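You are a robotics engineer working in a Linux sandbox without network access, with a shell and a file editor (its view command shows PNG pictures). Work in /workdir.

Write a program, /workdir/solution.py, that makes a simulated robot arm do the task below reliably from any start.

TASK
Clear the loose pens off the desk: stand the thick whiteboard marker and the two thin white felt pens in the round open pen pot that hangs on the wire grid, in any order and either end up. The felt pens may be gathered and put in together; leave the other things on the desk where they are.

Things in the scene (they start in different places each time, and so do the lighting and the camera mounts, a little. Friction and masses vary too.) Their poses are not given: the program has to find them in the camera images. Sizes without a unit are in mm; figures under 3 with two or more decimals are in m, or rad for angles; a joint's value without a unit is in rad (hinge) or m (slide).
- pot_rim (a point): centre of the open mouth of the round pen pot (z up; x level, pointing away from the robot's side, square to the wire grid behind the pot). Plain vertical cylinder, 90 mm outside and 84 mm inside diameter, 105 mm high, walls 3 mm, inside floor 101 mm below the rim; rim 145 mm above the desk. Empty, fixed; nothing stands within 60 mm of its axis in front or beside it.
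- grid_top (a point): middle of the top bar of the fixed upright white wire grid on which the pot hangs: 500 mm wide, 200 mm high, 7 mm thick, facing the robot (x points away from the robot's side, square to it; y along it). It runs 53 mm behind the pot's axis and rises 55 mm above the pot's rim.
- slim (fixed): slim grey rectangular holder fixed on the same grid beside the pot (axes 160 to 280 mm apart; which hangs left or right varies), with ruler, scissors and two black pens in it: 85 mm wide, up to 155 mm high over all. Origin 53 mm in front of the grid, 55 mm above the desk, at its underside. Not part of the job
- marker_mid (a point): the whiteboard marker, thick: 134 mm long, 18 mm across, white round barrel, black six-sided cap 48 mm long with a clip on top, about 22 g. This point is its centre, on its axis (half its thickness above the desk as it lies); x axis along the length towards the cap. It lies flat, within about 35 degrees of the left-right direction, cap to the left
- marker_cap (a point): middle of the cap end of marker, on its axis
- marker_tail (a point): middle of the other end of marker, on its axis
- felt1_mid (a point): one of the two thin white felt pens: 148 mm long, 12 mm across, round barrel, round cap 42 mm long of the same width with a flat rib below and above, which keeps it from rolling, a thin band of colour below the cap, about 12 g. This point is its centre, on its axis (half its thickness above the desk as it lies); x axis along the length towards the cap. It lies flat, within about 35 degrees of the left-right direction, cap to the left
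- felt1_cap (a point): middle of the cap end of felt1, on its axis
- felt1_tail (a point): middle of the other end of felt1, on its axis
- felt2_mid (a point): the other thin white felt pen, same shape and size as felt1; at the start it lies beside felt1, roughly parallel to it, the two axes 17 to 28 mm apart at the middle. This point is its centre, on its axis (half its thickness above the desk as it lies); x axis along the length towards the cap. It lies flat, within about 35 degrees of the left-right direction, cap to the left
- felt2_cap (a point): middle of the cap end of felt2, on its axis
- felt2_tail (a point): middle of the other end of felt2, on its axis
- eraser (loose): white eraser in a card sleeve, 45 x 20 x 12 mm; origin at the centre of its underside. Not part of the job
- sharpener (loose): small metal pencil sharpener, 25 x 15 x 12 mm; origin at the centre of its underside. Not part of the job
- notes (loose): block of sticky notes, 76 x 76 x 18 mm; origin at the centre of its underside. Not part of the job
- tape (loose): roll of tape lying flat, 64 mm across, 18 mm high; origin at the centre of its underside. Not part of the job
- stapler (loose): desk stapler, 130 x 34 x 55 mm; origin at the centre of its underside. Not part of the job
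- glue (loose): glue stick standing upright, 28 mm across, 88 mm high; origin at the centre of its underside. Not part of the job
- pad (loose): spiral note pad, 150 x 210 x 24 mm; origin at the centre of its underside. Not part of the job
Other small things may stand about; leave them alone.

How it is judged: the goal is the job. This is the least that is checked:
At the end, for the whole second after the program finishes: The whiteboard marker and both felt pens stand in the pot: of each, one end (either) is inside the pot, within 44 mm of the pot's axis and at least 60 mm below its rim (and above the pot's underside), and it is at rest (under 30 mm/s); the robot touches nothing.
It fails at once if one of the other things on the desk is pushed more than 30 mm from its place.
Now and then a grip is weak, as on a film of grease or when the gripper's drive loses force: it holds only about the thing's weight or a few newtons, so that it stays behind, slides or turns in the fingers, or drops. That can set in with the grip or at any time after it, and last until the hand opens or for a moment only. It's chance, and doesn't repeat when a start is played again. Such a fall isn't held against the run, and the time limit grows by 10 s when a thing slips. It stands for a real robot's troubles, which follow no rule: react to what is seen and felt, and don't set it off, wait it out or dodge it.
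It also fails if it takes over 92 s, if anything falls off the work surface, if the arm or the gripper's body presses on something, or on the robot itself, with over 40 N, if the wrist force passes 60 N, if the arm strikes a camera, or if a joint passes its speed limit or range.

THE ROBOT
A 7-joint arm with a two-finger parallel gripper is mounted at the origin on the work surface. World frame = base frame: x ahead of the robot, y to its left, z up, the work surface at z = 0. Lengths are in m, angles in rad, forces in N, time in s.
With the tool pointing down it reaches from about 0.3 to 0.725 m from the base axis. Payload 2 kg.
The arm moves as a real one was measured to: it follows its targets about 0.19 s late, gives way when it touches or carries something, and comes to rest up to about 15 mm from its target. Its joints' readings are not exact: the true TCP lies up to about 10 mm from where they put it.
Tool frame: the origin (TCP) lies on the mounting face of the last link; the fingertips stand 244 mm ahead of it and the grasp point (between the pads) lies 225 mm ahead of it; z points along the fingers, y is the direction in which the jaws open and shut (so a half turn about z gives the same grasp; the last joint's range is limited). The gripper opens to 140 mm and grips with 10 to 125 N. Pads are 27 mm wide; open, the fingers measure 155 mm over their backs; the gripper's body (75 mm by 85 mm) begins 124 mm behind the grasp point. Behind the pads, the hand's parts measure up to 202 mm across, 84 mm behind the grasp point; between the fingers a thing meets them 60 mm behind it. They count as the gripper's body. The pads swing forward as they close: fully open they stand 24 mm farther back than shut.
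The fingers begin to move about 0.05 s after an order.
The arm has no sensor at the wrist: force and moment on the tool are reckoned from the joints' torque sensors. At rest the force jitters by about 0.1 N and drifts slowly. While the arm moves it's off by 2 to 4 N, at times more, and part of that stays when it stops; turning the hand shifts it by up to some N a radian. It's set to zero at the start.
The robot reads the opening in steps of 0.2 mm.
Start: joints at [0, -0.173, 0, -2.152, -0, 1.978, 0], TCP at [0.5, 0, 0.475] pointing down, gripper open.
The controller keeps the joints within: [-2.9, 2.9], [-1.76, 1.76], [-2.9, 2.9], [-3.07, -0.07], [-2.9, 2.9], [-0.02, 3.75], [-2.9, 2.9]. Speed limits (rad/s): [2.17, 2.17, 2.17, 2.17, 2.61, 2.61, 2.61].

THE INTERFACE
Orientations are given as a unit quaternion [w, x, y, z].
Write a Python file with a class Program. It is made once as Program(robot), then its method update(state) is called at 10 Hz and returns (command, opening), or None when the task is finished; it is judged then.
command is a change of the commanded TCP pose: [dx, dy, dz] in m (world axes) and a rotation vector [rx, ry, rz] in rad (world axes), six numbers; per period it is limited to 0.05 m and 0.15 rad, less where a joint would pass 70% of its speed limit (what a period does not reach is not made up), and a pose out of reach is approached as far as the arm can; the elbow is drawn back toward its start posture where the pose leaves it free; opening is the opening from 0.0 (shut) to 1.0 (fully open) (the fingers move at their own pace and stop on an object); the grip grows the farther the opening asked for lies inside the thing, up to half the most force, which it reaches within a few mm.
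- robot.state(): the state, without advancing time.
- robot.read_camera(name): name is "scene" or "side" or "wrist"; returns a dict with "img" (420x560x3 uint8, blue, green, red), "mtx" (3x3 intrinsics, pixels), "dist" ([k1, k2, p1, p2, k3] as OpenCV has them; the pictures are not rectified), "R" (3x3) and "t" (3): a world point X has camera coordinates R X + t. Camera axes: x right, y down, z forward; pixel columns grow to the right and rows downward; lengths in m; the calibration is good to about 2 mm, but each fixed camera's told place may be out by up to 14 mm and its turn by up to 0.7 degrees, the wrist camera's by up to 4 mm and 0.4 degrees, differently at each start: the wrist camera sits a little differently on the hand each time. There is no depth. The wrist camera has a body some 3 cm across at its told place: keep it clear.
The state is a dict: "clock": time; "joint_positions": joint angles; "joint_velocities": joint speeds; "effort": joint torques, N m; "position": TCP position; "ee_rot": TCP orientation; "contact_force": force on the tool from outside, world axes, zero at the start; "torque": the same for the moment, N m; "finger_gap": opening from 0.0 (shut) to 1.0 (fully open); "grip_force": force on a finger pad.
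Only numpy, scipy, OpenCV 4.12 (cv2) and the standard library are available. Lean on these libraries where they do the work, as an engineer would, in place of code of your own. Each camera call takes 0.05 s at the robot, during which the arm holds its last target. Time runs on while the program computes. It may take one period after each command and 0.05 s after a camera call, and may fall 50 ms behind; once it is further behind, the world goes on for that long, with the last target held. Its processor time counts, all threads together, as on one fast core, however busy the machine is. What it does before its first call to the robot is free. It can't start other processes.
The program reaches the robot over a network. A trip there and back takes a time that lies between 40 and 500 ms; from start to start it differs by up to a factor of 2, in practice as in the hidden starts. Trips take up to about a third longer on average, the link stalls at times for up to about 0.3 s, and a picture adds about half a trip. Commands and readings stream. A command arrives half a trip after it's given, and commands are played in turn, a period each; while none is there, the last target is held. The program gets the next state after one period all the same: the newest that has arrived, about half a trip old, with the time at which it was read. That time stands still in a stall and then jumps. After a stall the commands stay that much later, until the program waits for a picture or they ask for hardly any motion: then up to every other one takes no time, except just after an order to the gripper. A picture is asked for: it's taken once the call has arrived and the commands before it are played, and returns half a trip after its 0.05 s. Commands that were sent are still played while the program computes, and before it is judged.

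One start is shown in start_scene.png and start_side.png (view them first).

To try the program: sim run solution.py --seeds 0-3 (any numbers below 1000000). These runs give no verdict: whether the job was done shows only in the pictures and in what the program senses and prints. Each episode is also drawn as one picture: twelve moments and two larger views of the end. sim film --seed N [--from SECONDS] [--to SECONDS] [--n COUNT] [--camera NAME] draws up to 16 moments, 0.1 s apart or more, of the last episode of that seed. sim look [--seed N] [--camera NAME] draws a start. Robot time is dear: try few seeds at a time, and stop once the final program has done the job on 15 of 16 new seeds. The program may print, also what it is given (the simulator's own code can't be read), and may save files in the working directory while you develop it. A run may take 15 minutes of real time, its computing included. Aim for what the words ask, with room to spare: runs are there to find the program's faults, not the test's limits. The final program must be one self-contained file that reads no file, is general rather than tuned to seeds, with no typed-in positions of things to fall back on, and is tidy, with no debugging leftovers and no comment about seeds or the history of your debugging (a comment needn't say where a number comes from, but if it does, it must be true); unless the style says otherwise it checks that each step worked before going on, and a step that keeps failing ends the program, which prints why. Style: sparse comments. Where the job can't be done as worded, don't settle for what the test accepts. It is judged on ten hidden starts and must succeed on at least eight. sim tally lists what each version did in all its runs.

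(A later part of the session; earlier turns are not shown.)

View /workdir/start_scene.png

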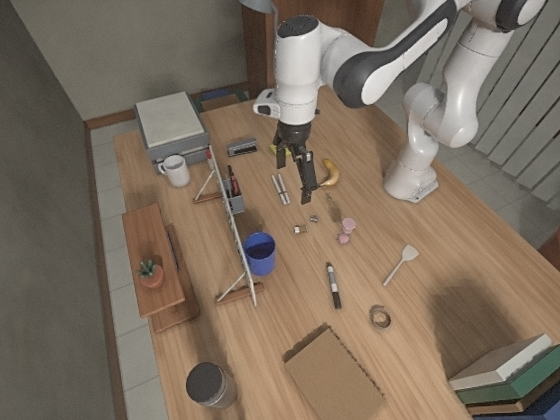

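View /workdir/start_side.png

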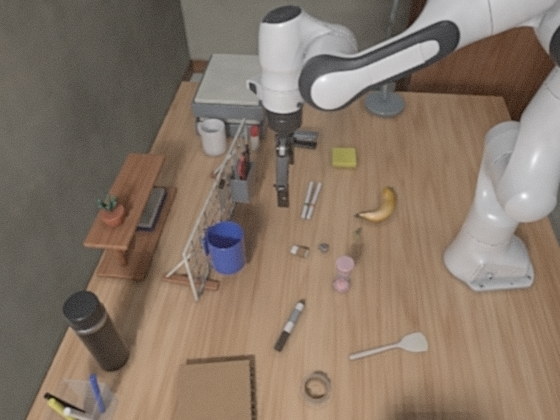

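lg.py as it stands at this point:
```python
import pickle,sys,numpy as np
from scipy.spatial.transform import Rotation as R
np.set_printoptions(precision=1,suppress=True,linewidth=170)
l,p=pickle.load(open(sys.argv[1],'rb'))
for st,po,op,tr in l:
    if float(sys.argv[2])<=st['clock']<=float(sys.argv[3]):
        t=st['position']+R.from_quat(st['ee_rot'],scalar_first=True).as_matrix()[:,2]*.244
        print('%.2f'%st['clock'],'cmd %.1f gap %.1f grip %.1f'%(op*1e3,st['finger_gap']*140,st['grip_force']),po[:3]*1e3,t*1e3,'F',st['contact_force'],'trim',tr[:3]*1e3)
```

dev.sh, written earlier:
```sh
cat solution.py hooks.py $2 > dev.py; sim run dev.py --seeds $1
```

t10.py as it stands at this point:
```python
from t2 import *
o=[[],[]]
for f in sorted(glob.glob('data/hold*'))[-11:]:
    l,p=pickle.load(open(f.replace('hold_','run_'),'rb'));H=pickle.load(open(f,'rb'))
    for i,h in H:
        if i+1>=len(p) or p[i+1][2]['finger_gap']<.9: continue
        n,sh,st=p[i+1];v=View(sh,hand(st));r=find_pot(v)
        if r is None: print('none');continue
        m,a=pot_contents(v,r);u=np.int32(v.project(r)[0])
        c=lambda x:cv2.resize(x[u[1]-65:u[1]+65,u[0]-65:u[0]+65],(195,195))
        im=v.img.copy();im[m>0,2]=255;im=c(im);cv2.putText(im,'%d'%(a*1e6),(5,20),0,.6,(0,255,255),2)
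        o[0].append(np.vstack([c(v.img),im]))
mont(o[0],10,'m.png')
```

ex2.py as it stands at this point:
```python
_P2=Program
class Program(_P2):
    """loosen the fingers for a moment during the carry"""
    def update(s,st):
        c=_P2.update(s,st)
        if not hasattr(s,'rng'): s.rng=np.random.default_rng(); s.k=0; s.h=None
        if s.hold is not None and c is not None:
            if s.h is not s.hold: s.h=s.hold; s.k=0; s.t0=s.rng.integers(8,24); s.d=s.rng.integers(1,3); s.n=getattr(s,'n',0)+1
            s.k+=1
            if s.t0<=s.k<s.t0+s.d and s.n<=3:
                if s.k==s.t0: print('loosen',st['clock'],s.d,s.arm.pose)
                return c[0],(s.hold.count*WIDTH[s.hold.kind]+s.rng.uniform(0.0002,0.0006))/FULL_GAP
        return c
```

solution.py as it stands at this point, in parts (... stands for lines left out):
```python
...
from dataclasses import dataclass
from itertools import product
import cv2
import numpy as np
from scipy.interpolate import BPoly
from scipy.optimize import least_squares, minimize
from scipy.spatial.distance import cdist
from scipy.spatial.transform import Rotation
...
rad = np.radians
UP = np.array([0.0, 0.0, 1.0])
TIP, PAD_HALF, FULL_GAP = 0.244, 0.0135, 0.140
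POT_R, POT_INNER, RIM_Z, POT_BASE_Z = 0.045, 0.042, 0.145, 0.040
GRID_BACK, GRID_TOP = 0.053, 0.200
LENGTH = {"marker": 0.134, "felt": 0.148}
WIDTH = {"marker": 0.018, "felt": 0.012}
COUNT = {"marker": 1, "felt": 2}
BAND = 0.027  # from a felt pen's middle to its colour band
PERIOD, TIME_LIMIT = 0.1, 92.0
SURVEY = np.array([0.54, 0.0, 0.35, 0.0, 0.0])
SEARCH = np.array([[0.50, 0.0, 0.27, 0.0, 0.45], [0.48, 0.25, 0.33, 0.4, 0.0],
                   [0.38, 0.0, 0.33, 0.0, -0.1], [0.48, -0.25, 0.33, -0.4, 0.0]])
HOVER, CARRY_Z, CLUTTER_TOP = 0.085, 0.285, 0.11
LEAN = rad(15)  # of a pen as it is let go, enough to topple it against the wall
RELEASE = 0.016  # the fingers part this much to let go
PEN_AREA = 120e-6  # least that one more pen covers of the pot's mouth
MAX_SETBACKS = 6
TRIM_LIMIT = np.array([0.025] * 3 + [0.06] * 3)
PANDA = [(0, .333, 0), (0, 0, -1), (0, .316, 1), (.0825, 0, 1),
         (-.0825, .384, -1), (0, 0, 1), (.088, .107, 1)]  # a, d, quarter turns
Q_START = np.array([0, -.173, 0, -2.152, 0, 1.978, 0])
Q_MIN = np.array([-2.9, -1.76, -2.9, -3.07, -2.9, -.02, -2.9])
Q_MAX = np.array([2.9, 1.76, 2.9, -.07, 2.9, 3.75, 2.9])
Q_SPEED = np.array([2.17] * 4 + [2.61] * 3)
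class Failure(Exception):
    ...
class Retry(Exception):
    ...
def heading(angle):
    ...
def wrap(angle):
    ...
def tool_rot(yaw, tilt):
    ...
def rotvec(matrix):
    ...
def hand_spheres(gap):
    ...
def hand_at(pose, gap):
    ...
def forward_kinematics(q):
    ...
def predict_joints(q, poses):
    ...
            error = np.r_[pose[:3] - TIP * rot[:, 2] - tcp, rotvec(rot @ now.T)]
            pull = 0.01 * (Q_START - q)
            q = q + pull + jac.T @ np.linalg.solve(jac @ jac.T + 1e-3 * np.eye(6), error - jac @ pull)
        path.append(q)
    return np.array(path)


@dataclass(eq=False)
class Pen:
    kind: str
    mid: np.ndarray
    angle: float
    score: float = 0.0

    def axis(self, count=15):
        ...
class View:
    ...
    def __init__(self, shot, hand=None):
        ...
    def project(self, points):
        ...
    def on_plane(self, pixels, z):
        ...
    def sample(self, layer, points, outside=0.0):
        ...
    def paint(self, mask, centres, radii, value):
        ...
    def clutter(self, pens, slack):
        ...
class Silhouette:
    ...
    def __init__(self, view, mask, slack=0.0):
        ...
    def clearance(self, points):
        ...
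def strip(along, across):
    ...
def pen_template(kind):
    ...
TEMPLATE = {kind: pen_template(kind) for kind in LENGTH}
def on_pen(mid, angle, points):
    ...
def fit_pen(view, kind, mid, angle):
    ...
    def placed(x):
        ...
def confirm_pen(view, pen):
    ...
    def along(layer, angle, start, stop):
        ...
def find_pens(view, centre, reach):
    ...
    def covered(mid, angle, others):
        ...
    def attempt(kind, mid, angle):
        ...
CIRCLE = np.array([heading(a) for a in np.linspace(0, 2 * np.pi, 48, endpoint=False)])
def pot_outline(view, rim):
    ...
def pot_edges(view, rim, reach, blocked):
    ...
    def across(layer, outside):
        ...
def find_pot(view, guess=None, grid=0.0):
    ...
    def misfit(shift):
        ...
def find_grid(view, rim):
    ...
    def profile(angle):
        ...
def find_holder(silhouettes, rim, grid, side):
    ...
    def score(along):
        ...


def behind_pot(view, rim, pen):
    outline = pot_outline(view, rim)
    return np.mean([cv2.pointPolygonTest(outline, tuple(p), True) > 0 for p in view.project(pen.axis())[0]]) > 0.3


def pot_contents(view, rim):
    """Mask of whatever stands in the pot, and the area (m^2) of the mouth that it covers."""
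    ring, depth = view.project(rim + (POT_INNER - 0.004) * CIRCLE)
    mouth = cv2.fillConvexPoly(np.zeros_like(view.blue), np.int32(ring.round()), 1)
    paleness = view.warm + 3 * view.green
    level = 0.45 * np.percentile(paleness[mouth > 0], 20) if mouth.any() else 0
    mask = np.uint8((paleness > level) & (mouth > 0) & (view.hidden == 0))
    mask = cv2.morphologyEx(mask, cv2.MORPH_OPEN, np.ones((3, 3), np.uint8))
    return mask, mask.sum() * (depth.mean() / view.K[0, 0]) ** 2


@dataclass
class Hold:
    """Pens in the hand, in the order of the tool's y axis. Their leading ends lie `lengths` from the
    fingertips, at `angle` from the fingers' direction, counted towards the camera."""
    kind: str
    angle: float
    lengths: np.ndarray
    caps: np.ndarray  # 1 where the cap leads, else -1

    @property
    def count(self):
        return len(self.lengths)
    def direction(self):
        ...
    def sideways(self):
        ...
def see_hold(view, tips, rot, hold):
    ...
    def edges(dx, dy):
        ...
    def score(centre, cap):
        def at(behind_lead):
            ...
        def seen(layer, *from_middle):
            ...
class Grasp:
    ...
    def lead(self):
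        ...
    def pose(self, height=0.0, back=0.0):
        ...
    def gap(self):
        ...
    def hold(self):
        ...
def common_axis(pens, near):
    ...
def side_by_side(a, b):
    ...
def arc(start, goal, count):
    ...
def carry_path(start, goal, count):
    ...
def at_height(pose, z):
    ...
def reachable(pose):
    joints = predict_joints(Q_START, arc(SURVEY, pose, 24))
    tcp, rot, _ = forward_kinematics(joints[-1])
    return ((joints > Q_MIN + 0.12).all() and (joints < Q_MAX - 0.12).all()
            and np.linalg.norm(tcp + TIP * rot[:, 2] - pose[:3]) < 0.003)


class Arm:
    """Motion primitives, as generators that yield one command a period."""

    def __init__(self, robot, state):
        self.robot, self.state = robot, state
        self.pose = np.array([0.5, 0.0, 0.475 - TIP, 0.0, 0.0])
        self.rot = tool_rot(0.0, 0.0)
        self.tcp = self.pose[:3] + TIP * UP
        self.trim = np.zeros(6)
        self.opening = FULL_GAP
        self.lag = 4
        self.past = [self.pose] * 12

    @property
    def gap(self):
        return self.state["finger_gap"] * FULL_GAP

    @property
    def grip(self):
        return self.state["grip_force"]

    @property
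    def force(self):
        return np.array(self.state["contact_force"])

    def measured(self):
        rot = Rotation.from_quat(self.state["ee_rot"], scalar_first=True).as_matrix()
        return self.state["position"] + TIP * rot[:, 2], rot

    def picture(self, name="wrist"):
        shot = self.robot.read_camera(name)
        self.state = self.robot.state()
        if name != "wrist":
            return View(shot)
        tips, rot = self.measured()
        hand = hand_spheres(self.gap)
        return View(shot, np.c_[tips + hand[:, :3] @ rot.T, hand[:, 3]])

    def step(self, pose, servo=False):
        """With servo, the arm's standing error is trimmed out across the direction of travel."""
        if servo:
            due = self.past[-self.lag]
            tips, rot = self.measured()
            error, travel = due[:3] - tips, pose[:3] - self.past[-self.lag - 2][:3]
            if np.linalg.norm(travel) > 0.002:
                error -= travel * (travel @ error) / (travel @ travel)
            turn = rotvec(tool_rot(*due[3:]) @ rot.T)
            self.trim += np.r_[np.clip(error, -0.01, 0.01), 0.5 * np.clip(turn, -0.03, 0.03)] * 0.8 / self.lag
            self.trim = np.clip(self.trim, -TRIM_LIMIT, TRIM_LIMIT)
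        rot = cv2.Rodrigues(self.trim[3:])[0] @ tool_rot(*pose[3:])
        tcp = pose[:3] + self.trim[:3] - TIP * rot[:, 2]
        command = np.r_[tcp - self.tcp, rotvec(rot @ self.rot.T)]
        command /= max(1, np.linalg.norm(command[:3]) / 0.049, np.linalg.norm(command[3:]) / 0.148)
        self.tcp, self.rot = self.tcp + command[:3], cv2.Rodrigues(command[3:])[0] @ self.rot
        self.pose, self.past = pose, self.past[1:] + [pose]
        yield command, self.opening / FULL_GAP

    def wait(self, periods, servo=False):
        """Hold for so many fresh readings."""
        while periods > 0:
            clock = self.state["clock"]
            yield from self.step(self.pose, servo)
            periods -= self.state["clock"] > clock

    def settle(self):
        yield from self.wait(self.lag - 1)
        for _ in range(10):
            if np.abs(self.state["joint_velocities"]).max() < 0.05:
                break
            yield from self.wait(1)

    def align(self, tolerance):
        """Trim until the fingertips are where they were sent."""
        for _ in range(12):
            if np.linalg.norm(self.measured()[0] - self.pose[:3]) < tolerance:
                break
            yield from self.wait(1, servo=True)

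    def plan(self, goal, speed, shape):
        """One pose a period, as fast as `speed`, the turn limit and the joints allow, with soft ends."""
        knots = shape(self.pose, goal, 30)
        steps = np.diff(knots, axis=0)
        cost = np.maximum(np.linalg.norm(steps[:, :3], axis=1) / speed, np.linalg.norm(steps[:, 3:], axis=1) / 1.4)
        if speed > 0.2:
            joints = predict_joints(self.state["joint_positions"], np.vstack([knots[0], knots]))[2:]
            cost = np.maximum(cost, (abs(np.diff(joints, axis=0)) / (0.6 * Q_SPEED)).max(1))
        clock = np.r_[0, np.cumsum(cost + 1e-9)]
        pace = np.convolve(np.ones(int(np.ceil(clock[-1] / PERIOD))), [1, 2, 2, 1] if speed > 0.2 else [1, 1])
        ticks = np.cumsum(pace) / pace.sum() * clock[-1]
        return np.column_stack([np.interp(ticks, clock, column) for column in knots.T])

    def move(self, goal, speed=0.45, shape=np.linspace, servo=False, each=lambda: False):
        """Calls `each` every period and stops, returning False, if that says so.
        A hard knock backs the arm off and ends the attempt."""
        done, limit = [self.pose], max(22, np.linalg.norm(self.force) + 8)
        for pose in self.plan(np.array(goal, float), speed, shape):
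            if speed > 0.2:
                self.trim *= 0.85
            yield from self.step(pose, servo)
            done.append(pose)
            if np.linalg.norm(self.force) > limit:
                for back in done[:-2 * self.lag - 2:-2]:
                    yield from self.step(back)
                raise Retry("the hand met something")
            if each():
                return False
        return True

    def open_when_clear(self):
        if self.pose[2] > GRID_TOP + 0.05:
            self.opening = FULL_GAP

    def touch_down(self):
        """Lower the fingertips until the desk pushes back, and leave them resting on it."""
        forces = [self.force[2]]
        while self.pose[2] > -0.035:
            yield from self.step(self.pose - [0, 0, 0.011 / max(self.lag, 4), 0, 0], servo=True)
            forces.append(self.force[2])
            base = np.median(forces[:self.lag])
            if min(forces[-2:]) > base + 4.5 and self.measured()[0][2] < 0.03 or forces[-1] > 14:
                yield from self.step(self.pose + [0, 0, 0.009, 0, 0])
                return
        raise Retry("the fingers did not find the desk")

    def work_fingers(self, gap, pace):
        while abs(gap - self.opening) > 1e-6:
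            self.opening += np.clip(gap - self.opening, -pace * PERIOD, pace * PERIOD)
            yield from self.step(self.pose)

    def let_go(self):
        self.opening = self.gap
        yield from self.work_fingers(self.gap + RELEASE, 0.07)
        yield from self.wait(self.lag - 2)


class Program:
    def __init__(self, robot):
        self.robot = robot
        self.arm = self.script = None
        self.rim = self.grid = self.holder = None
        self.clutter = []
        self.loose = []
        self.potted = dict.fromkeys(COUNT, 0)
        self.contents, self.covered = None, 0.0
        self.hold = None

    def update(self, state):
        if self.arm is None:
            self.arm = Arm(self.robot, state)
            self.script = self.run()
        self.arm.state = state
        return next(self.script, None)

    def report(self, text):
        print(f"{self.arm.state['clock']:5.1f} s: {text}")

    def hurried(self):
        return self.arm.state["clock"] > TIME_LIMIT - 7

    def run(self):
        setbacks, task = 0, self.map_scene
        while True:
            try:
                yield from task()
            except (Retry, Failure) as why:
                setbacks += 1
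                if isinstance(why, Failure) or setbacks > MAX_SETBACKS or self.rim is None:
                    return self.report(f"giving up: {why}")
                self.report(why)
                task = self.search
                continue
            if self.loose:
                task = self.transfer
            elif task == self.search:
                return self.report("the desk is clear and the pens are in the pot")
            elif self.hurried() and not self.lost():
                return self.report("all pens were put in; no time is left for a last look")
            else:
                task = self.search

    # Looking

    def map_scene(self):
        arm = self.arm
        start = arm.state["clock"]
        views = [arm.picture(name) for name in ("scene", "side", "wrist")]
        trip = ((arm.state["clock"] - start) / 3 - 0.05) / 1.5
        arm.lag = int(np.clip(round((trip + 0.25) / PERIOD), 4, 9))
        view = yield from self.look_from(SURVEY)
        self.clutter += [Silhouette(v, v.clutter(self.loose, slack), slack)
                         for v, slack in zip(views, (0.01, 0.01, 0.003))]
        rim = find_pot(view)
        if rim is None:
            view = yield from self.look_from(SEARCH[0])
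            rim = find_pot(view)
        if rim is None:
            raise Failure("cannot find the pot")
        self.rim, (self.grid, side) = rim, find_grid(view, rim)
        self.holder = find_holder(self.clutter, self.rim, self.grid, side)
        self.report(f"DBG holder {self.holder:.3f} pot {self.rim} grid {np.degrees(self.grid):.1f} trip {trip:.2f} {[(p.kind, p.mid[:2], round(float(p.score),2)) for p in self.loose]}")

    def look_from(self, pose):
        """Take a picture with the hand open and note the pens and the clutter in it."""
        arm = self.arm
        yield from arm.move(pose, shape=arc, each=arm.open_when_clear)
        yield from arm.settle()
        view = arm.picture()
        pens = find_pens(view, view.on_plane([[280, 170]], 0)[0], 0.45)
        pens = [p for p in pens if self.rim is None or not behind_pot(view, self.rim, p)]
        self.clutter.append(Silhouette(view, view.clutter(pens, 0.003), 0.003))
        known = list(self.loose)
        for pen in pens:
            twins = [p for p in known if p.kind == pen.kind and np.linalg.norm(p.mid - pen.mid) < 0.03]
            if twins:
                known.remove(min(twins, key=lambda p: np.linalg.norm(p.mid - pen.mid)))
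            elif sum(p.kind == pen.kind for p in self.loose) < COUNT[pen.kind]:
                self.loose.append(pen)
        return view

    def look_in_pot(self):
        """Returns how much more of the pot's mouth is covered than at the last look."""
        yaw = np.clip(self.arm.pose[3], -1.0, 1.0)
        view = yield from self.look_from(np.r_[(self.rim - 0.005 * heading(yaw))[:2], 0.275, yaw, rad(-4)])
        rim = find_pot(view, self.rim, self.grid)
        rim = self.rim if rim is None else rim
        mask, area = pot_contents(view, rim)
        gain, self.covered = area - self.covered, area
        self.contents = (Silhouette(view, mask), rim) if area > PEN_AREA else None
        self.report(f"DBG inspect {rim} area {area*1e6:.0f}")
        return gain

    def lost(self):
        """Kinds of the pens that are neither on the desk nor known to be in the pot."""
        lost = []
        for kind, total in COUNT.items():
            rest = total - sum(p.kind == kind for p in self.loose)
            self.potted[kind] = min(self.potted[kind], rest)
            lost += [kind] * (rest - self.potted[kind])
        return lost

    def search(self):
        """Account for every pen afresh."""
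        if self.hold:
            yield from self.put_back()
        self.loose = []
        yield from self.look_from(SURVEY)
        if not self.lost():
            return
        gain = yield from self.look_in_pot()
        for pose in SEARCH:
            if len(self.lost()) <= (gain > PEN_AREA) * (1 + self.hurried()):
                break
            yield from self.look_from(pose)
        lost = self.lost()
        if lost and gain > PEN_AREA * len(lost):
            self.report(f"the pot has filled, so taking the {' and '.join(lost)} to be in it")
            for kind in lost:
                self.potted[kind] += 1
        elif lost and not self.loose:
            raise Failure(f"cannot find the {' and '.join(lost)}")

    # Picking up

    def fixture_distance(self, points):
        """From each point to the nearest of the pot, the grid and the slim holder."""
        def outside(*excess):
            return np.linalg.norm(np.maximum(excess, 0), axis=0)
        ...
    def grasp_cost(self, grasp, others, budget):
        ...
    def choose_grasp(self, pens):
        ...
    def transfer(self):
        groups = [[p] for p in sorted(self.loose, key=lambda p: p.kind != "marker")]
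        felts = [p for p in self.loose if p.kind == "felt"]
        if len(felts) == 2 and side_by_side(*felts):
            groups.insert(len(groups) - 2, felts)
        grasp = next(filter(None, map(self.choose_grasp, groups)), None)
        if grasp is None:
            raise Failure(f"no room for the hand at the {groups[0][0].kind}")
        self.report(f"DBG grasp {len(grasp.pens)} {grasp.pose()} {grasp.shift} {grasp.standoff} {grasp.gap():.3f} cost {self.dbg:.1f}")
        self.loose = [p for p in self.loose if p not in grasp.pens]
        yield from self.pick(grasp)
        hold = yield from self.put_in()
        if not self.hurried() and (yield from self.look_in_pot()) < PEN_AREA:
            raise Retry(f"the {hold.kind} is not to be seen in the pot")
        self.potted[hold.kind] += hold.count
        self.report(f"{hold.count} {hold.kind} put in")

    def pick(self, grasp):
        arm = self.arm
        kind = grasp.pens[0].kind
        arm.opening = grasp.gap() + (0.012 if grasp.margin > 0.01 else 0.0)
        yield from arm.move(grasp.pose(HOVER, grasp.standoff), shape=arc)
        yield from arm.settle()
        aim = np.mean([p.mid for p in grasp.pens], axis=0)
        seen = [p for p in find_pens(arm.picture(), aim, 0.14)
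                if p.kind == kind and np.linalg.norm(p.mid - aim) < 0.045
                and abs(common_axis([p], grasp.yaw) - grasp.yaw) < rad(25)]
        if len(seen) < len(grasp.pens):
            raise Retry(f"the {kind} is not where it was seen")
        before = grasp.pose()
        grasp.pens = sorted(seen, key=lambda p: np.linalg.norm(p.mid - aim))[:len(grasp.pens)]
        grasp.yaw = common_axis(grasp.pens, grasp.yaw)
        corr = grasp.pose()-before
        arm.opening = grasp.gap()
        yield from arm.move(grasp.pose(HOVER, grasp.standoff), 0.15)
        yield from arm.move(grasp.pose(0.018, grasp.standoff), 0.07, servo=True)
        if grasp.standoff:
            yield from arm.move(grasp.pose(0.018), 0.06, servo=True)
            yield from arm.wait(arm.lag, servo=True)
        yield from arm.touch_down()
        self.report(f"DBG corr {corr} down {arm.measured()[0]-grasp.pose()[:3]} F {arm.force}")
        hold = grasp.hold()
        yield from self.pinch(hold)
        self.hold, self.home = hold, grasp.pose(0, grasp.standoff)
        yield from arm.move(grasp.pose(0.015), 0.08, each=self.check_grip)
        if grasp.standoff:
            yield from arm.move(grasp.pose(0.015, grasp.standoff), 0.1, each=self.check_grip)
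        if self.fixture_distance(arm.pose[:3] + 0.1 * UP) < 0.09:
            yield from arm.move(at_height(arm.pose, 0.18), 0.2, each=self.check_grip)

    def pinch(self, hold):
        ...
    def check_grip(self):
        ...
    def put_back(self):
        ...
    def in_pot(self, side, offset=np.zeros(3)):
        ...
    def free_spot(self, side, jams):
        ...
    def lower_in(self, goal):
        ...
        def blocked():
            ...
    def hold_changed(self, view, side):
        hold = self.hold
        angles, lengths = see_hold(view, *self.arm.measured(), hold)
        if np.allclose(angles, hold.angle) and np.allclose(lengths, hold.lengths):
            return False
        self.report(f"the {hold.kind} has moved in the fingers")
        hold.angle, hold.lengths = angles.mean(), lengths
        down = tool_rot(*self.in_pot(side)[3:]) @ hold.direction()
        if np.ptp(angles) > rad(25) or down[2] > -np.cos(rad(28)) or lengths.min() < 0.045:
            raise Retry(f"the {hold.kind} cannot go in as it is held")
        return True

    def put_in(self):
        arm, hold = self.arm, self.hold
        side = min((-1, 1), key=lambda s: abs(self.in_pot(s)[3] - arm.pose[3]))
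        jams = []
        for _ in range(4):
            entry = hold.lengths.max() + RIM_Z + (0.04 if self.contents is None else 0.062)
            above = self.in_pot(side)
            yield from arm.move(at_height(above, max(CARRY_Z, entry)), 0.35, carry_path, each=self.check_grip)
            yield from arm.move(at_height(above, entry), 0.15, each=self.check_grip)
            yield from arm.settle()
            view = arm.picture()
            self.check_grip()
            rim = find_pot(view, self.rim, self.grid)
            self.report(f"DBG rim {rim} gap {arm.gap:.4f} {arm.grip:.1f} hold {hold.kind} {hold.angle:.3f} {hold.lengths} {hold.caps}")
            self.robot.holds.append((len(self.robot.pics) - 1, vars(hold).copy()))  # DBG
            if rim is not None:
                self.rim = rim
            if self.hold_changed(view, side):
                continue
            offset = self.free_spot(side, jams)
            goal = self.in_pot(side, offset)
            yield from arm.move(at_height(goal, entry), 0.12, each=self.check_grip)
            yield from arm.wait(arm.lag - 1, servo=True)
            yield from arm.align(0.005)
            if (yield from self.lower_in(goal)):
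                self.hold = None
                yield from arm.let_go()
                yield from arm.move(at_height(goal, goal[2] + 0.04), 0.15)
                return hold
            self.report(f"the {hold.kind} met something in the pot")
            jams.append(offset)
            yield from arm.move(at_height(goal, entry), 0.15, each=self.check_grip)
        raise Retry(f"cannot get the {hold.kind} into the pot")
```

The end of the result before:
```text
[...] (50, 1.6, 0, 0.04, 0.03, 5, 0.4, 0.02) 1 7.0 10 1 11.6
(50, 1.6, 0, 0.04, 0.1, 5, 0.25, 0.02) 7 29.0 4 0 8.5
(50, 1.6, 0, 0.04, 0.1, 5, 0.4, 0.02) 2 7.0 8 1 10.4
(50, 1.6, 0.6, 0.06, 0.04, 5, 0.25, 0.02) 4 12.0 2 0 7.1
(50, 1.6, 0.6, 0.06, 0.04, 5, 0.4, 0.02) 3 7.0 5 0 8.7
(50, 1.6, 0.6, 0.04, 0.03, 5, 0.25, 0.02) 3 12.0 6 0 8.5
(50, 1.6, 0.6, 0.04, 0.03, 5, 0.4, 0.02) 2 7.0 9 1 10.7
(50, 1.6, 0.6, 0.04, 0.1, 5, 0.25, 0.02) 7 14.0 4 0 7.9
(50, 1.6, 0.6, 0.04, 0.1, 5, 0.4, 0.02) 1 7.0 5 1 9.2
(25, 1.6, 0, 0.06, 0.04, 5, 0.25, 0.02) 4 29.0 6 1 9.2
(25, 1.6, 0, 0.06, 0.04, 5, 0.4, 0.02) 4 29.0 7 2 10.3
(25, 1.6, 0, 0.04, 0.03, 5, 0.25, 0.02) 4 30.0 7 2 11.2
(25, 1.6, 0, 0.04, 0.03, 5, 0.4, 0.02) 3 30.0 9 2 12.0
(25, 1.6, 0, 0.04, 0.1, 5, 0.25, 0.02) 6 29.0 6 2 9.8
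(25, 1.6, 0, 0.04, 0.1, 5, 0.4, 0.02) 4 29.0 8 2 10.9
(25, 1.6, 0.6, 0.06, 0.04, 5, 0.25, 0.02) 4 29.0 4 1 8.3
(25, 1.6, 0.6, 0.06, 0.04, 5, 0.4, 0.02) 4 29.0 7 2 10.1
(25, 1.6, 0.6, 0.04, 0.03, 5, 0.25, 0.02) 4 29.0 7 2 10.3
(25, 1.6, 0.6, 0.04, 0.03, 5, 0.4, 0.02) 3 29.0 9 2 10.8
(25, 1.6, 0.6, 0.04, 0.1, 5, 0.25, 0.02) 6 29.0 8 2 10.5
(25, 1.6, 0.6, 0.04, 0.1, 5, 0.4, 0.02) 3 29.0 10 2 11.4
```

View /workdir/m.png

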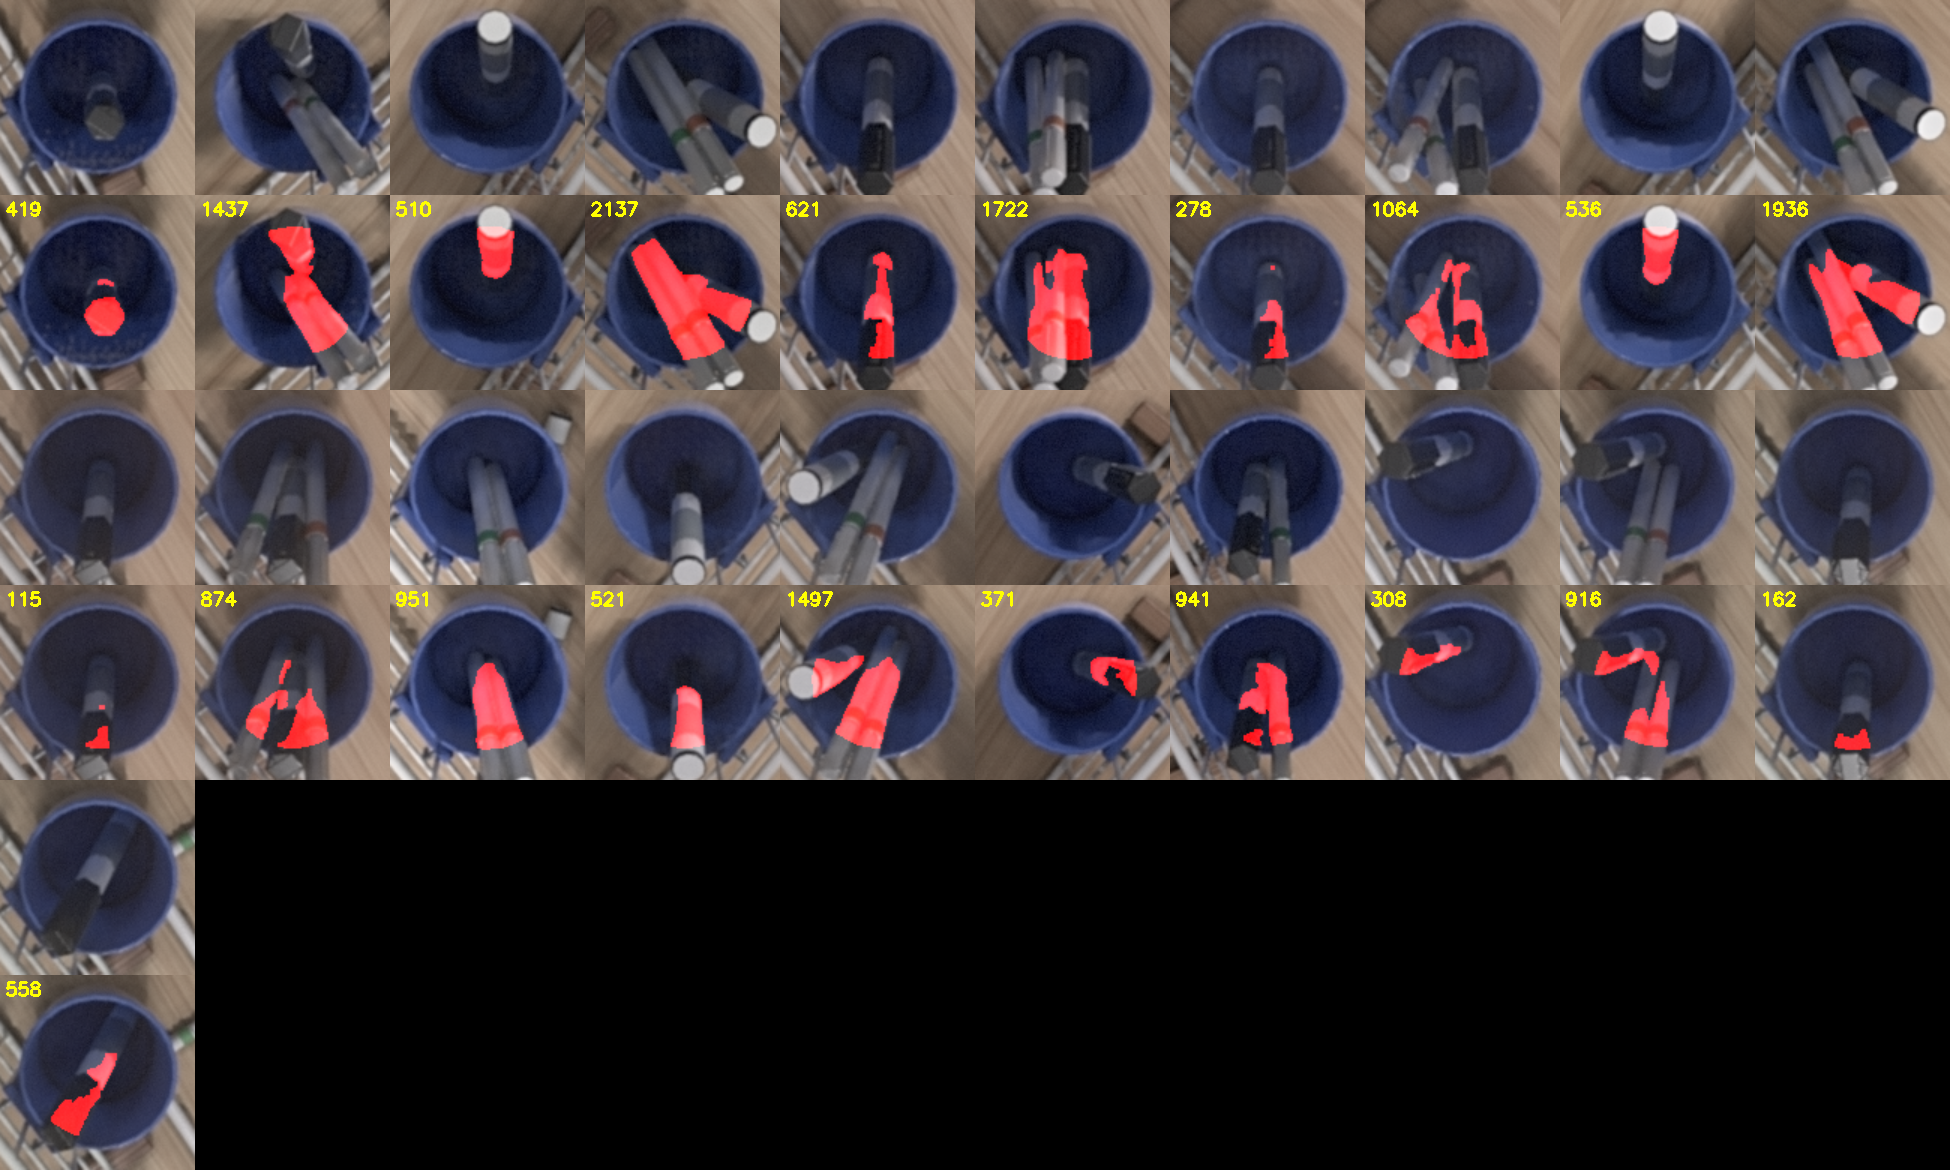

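```bash
cd /workdir; cp tune.py solution.py; python3 - <<'E'
exec(open('ed.py').read())
for k,v in dict(W1='50',W2='1.6',W3='0.6',W4='0.06',W5='0.04',W6='5',W7='0.25',W8='0.02').items(): sub(k,v)
sub("""        if np.allclose(angles, hold.angle) and np.allclose(lengths, hold.lengths):
""","""        if abs(lengths * np.exp(1j * angles) - hold.lengths * np.exp(1j * hold.angle)).mean() < 0.013:
""")
rep("def pot_contents","@dataclass\nclass Hold",'''def pot_contents(view, rim):
    """Mask of what stands in the pot, the area (m^2) of the mouth that it covers, and how many
    of the felt pens' colour bands show there."""
    ring, depth = view.project(rim + (POT_INNER - 0.003) * CIRCLE)
    mouth = cv2.fillConvexPoly(np.zeros_like(view.blue), np.int32(ring.round()), 1) > view.hidden
    pixel = (depth.mean() / view.K[0, 0]) ** 2
    if not mouth.any():
        raise Retry("cannot see into the pot")
    paleness = view.warm + 5 * view.green
    excess = np.exp(view.log[..., 0]) - np.exp(view.log[..., 1])
    mask = (paleness > 0.52 * np.percentile(paleness[mouth], 25)) | (excess < 0.35 * np.median(excess[mouth]))
    mask = cv2.morphologyEx(np.uint8(mask & mouth), cv2.MORPH_OPEN, np.ones((3, 3), np.uint8))
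    orange, green = (view.warm / 2 - view.green > 0.16) & (view.green < -0.04), view.green > 0.04
    bands = sum((colour & mouth).sum() * pixel > 12e-6 for colour in (orange, green))
    return mask, mask.sum() * pixel, int(bands)


''')
sub("        mask, area = pot_contents(view, rim)\n","        mask, area, bands = pot_contents(view, rim)\n        self.potted[\"felt\"] = max(self.potted[\"felt\"], bands)\n")
sub("area {area*1e6:.0f}","area {area*1e6:.0f} bands {bands}")
save()
E
sed -i "s/m,a=pot_contents/m,a,b=pot_contents/;s/'%d'%(a\*1e6)/'%d %d'%(a*1e6,b)/" t10.py; python3 t10.py
```

View /workdir/m.png

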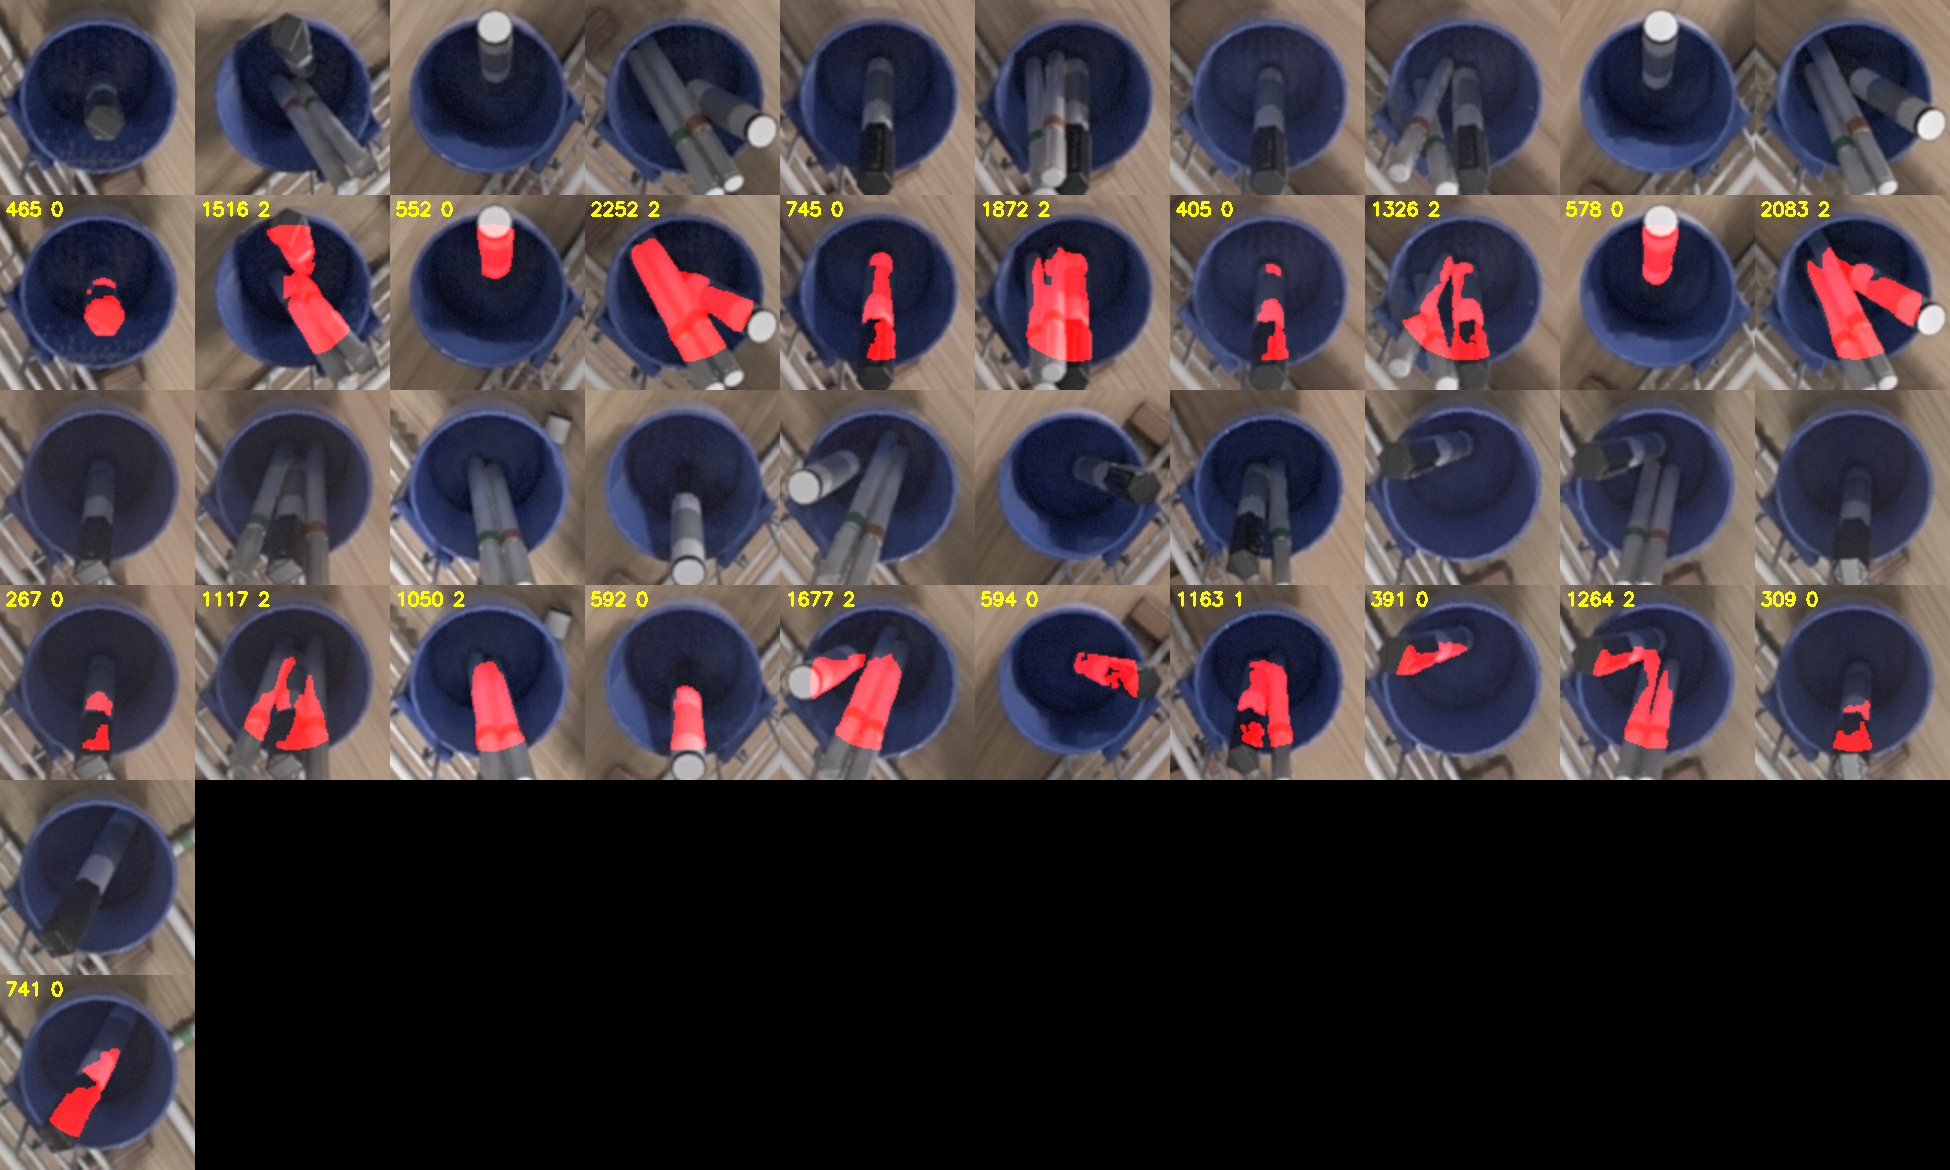

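```bash
cd /workdir; python3 - <<'E'
exec(open('ed.py').read())
sub("np.uint8(mask & mouth), cv2.MORPH_OPEN, np.ones((3, 3), np.uint8))\n","np.uint8(mask & mouth), cv2.MORPH_OPEN, np.ones((3, 3), np.uint8))\n    mask = cv2.morphologyEx(mask, cv2.MORPH_CLOSE, np.ones((11, 11), np.uint8))\n")
rep("    def look_in_pot","    def lost",'''    def look_in_pot(self):
        """Felt pens are counted by their bands, the marker by how much more of the mouth is covered."""
        yaw = np.clip(self.arm.pose[3], -1.0, 1.0)
        view = yield from self.look_from(np.r_[(self.rim - 0.005 * heading(yaw))[:2], 0.275, yaw, rad(-4)])
        rim = find_pot(view, self.rim, self.grid)
        rim = self.rim if rim is None else rim
        mask, area, bands = pot_contents(view, rim)
        filled, self.covered = area - self.covered > PEN_AREA, area
        self.contents = (Silhouette(view, mask), rim) if area > PEN_AREA else None
        if bands > self.potted["felt"]:
            self.potted["felt"] = bands
        elif filled and self.last_held == "marker" and "marker" in self.lost():
            self.potted["marker"] = 1
        self.filled = bool(self.lost()) and (self.filled or filled)
        self.report(f"DBG inspect {rim} area {area*1e6:.0f} bands {bands}")

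''')
rep("        gain = yield from self.look_in_pot()","    # Picking up",'''        yield from self.look_in_pot()
        for pose in SEARCH:
            if not self.lost() or self.filled and self.hurried():
                break
            yield from self.look_from(pose)
        lost = self.lost()
        if lost and not self.loose:
            raise Failure(f"cannot see the {' or the '.join(lost)}"
                          + (", though it may be hidden in the pot" if self.filled else ""))

''')
rep("        hold = yield from self.put_in()","    def pick",'''        yield from self.put_in()
        kind, count = self.last_held, len(grasp.pens)
        before = self.potted[kind]
        if self.hurried():
            self.potted[kind] += count
            return
        yield from self.look_in_pot()
        if self.potted[kind] < before + count:
            raise Retry(f"the {kind} is not to be seen in the pot")
        self.report(f"{count} {kind} put in")

''')
sub("                return hold\n","                return\n")
sub("self.hold, self.home = hold, grasp.pose(0, grasp.standoff)","self.hold, self.last_held, self.home = hold, kind, grasp.pose(0, grasp.standoff)")
sub("self.contents, self.covered = None, 0.0\n        self.hold = None","self.contents, self.covered, self.filled = None, 0.0, False\n        self.hold = self.last_held = self.home = None")
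save()
E
python3 - <<'E'
import sys;sys.path.insert(0,'/workdir')
from solution import *
P=Program(None);P.rim=np.array([.6385,.0875,.145]);P.grid=0;P.holder=-.22
for t in (-35,-48,-58):
  for h in (0,.03,.06):
    H=hand_at(np.array([.4762,-.1637,.011+h,1.29,rad(t)]),.05);d=P.fixture_distance(H[:,:3])-H[:,3];print(t,h,d.min().round(3),d.argmin(),len(d))
E
python3 lg.py data/run_179921939031.pkl 6.3 7.3
sed -i 's/s.n<=3/s.n==s.which/;s/s.k=0; s.h=None/s.k=0; s.h=None; s.which=s.rng.integers(1,3)/;s/integers(8,24); s.d=s.rng.integers(1,3)/integers(16,30); s.d=3/' ex2.py; sh dev.sh 16-21 ex2.py | grep -v "DBG \(holder\|offset\|corr\|rim\|in \|shut\)"
```

```text
-35 0 0.039 49 51
-35 0.03 0.058 35 51
-35 0.06 0.058 35 51
-48 0 -0.021 49 51
-48 0.03 0.005 49 51
-48 0.06 0.035 49 51
-58 0 -0.035 49 51
-58 0.03 -0.035 49 51
-58 0.06 -0.01 49 51
6.38 cmd 50.0 gap 49.9 grip 0.0 [ 478.4 -161.5   73. ] [ 476.5 -165.2   95.1] F [-0.2 -1.4 -0.6] trim [0.4 2.5 0.6]
6.47 cmd 50.0 gap 49.9 grip 0.0 [ 478.4 -161.5   66.3] [ 476.8 -164.2   93.5] F [-0.3 -0.6  0.3] trim [0.7 3.  0.6]
6.58 cmd 50.0 gap 49.9 grip 0.0 [ 478.4 -161.5   59.6] [ 476.9 -163.3   89.7] F [ 0.5 -0.9  0.9] trim [1.  3.3 0.6]
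6.67 cmd 50.0 gap 49.9 grip 0.0 [ 478.4 -161.5   52.9] [ 476.6 -162.6   84. ] F [0.6 1.5 1.4] trim [1.4 3.5 0.6]
6.78 cmd 50.0 gap 49.9 grip 0.0 [ 478.4 -161.5   46.2] [ 476.  -162.1   77.1] F [0.1 0.6 0.8] trim [1.8 3.7 0.6]
6.88 cmd 50.0 gap 49.9 grip 0.0 [ 478.4 -161.5   39.5] [ 475.  -161.8   74.1] F [-9.6 -2.3  8.6] trim [2.5 3.7 0.6]
6.97 cmd 50.0 gap 49.9 grip 0.0 [ 478.4 -161.5   32.8] [ 474.2 -161.4   73.7] F [-10.4  -3.1  12.2] trim [3.3 3.7 0.6]
7.08 cmd 50.0 gap 49.9 grip 0.0 [ 478.4 -161.5   29.4] [ 473.6 -160.9   73.2] F [-13.8  -3.3  15.5] trim [4.3 3.6 0.6]
7.17 cmd 50.0 gap 49.9 grip 0.0 [ 478.4 -161.5   29.4] [ 473.2 -160.5   72.5] F [-15.9  -3.5  20.3] trim [4.3 3.6 0.6]
7.28 cmd 50.0 gap 49.9 grip 0.0 [ 478.4 -161.5   39.5] [ 473.  -160.1   71.5] F [-18.3  -3.7  24.8] trim [4.3 3.6 0.6]
seed 16: ran (34.72 s, 1.02 s of it while the program computed)
  peaks (forces smoothed over 0.04 s; joint_speed as a share of its limit): {'wrist_N': 18.4, 'joint_speed': 0.63}
  printed:
      2.0 s: DBG grasp 1 [ 0.4875  0.2386  0.0077 -1.4174 -0.6109] 0.003 0.0 0.050 cost 0.8
     18.1 s: DBG inspect [ 0.6328 -0.1089  0.1516] area 502 bands 0
     18.1 s: 1 marker put in
     18.1 s: DBG grasp 2 [ 0.4443 -0.2275  0.0077  1.8847 -0.6109] 0.003 0.0 0.066 cost 1.0
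    loosen 27.7167 3 [ 0.6419 -0.0987  0.285   0.801   0.6958]
     28.6 s: the felt slipped out
     33.2 s: DBG inspect [ 0.6342 -0.1063  0.152 ] area 1686 bands 2
     33.2 s: the desk is clear and the pens are in the pot
    data/run_179921958468.pkl
seed 17: ran (50.86 s, 1.45 s of it while the program computed)
  peaks (forces smoothed over 0.04 s; joint_speed as a share of its limit): {'wrist_N': 17.04, 'joint_speed': 0.6}
  printed:
      2.1 s: DBG grasp 1 [ 0.4952  0.2266  0.0077 -1.4947 -0.6109] 0.003 0.0 0.050 cost 0.8
    loosen 10.8167 3 [ 0.637   0.0476  0.285  -0.8969  0.6873]
     11.5 s: the marker slipped out
     13.9 s: DBG grasp 1 [ 0.5835 -0.0274  0.0077  2.5798 -0.6109] 0.038 0.0 0.050 cost 6.3
     31.8 s: DBG inspect [0.6499 0.0566 0.1517] area 676 bands 0
     31.8 s: 1 marker put in
     31.8 s: DBG grasp 2 [ 0.4575 -0.2575  0.0077  1.3113 -0.6109] 0.003 0.0 0.067 cost 0.8
     47.0 s: DBG inspect [0.65   0.0566 0.1521] area 1876 bands 2
     47.0 s: 2 felt put in
     49.4 s: the desk is clear and the pens are in the pot
    data/run_179921960002.pkl
seed 18: ran (36.62 s, 1.19 s of it while the program computed)
  peaks (forces smoothed over 0.04 s; joint_speed as a share of its limit): {'wrist_N': 11.82, 'joint_speed': 0.61}
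  printed:
      2.0 s: DBG grasp 1 [ 0.4964  0.2372  0.0077 -1.3386 -0.6109] 0.003 0.0 0.050 cost 1.3
    loosen 10.875 3 [ 0.6567  0.1271  0.268  -0.8637  0.6981]
     12.7 s: the marker slipped out
     17.4 s: DBG inspect [0.645  0.1397 0.1537] area 672 bands 0
     17.4 s: DBG grasp 2 [ 0.467  -0.1917  0.0077  1.2836 -0.6109] 0.003 0.0 0.069 cost 1.0
     33.1 s: DBG inspect [0.643  0.1413 0.1544] area 2000 bands 2
     33.1 s: 2 felt put in
     35.1 s: the desk is clear and the pens are in the pot
    data/run_179921958652.pkl
seed 19: ran (33.42 s, 0.95 s of it while the program computed)
  peaks (forces smoothed over 0.04 s; joint_speed as a share of its limit): {'wrist_N': 11.5, 'joint_speed': 0.6}
  printed:
      2.2 s: DBG grasp 1 [ 0.4624 -0.1982  0.0077  1.5005 -0.6109] 0.003 0.0 0.050 cost 0.8
     18.1 s: DBG inspect [0.6468 0.1732 0.1491] area 445 bands 0
     18.1 s: 1 marker put in
     18.1 s: DBG grasp 2 [ 0.4677  0.2145  0.0077  1.2048 -0.6109] 0.003 0.0 0.068 cost 0.7
    loosen 26.525 3 [0.6489 0.186  0.285  0.9829 0.6981]
     27.9 s: the felt slipped out
     31.9 s: DBG inspect [0.6453 0.1713 0.1498] area 1545 bands 2
     31.9 s: the desk is clear and the pens are in the pot
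    data/run_179921958609.pkl
seed 20: ran (35.23 s, 0.93 s of it while the program computed)
  peaks (forces smoothed over 0.04 s; joint_speed as a share of its limit): {'wrist_N': 17.37, 'joint_speed': 0.63}
  printed:
      2.1 s: DBG grasp 1 [ 0.4572  0.1457  0.0077 -1.3024 -0.6109] 0.003 0.0 0.050 cost 1.8
     19.1 s: DBG inspect [0.6255 0.0718 0.1508] area 509 bands 0
     19.1 s: 1 marker put in
     19.1 s: DBG grasp 2 [ 0.4348 -0.226   0.0077  1.5434 -0.6109] 0.003 0.0 0.066 cost 0.9
    loosen 28.3333 3 [0.6321 0.0864 0.285  0.9635 0.6958]
     29.7 s: the felt slipped out
     33.6 s: DBG inspect [0.6261 0.0728 0.1515] area 1646 bands 2
     33.6 s: the desk is clear and the pens are in the pot
    data/run_179921962258.pkl
seed 21: ran (77.4 s, 3.4 s of it while the program computed)
  peaks (forces smoothed over 0.04 s; joint_speed as a share of its limit): {'wrist_N': 6.47, 'joint_speed': 0.58}
  printed:
      2.0 s: DBG grasp 1 [ 0.4475 -0.1765  0.0077  1.3031 -0.6109] -0.012 0.0 0.050 cost 1.5
    loosen 10.125 3 [0.6455 0.1555 0.285  0.9624 0.6876]
     10.8 s: the marker slipped out
     14.9 s: DBG inspect [0.6586 0.1512 0.1513] area 0 bands 0
     14.9 s: DBG grasp 1 [ 0.5744  0.2471  0.0077  1.7913 -0.6109] 0.003 0.0 0.050 cost 1.0
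     18.7 s: the marker is not where it was seen
     24.0 s: DBG inspect [0.6592 0.1516 0.1507] area 0 bands 0
     26.4 s: DBG grasp 1 [ 0.5786  0.2546  0.0077  1.7855 -0.6109] 0.003 0.0 0.050 cost 1.0
     30.1 s: the marker is not where it was seen
     35.4 s: DBG inspect [0.6592 0.1516 0.1507] area 0 bands 0
     37.8 s: DBG grasp 1 [ 0.5786  0.2548  0.0077  1.7884 -0.6109] 0.003 0.0 0.050 cost 1.0
     41.5 s: the marker is not where it was seen
     46.9 s: DBG inspect [0.6591 0.1515 0.1509] area 0 bands 0
     49.2 s: DBG grasp 1 [ 0.5786  0.2548  0.0077  1.7888 -0.6109] 0.003 0.0 0.050 cost 1.0
     53.0 s: the marker is not where it was seen
     58.3 s: DBG inspect [0.6591 0.1516 0.1507] area 0 bands 0
     60.7 s: DBG grasp 1 [ 0.5785  0.2551  0.0077  1.7879 -0.6109] 0.003 0.0 0.050 cost 1.0
     64.6 s: the marker is not where it was seen
     69.9 s: DBG inspect [0.6591 0.1516 0.1509] area 0 bands 0
     72.3 s: DBG grasp 1 [ 0.5786  0.2545  0.0077  1.7889 -0.6109] 0.003 0.0 0.050 cost 1.0
     76.0 s: giving up: the marker is not where it was seen
    data/run_179921965931.pkl
seed 16 drawn, picture: /workdir/pics/film_30_16.png
seed 17 drawn, picture: /workdir/pics/film_30_17.png
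seed 18 drawn, picture: /workdir/pics/film_30_18.png
seed 19 drawn, picture: /workdir/pics/film_30_19.png
seed 20 drawn, picture: /workdir/pics/film_30_20.png
seed 21 drawn, picture: /workdir/pics/film_30_21.png
6 run
```

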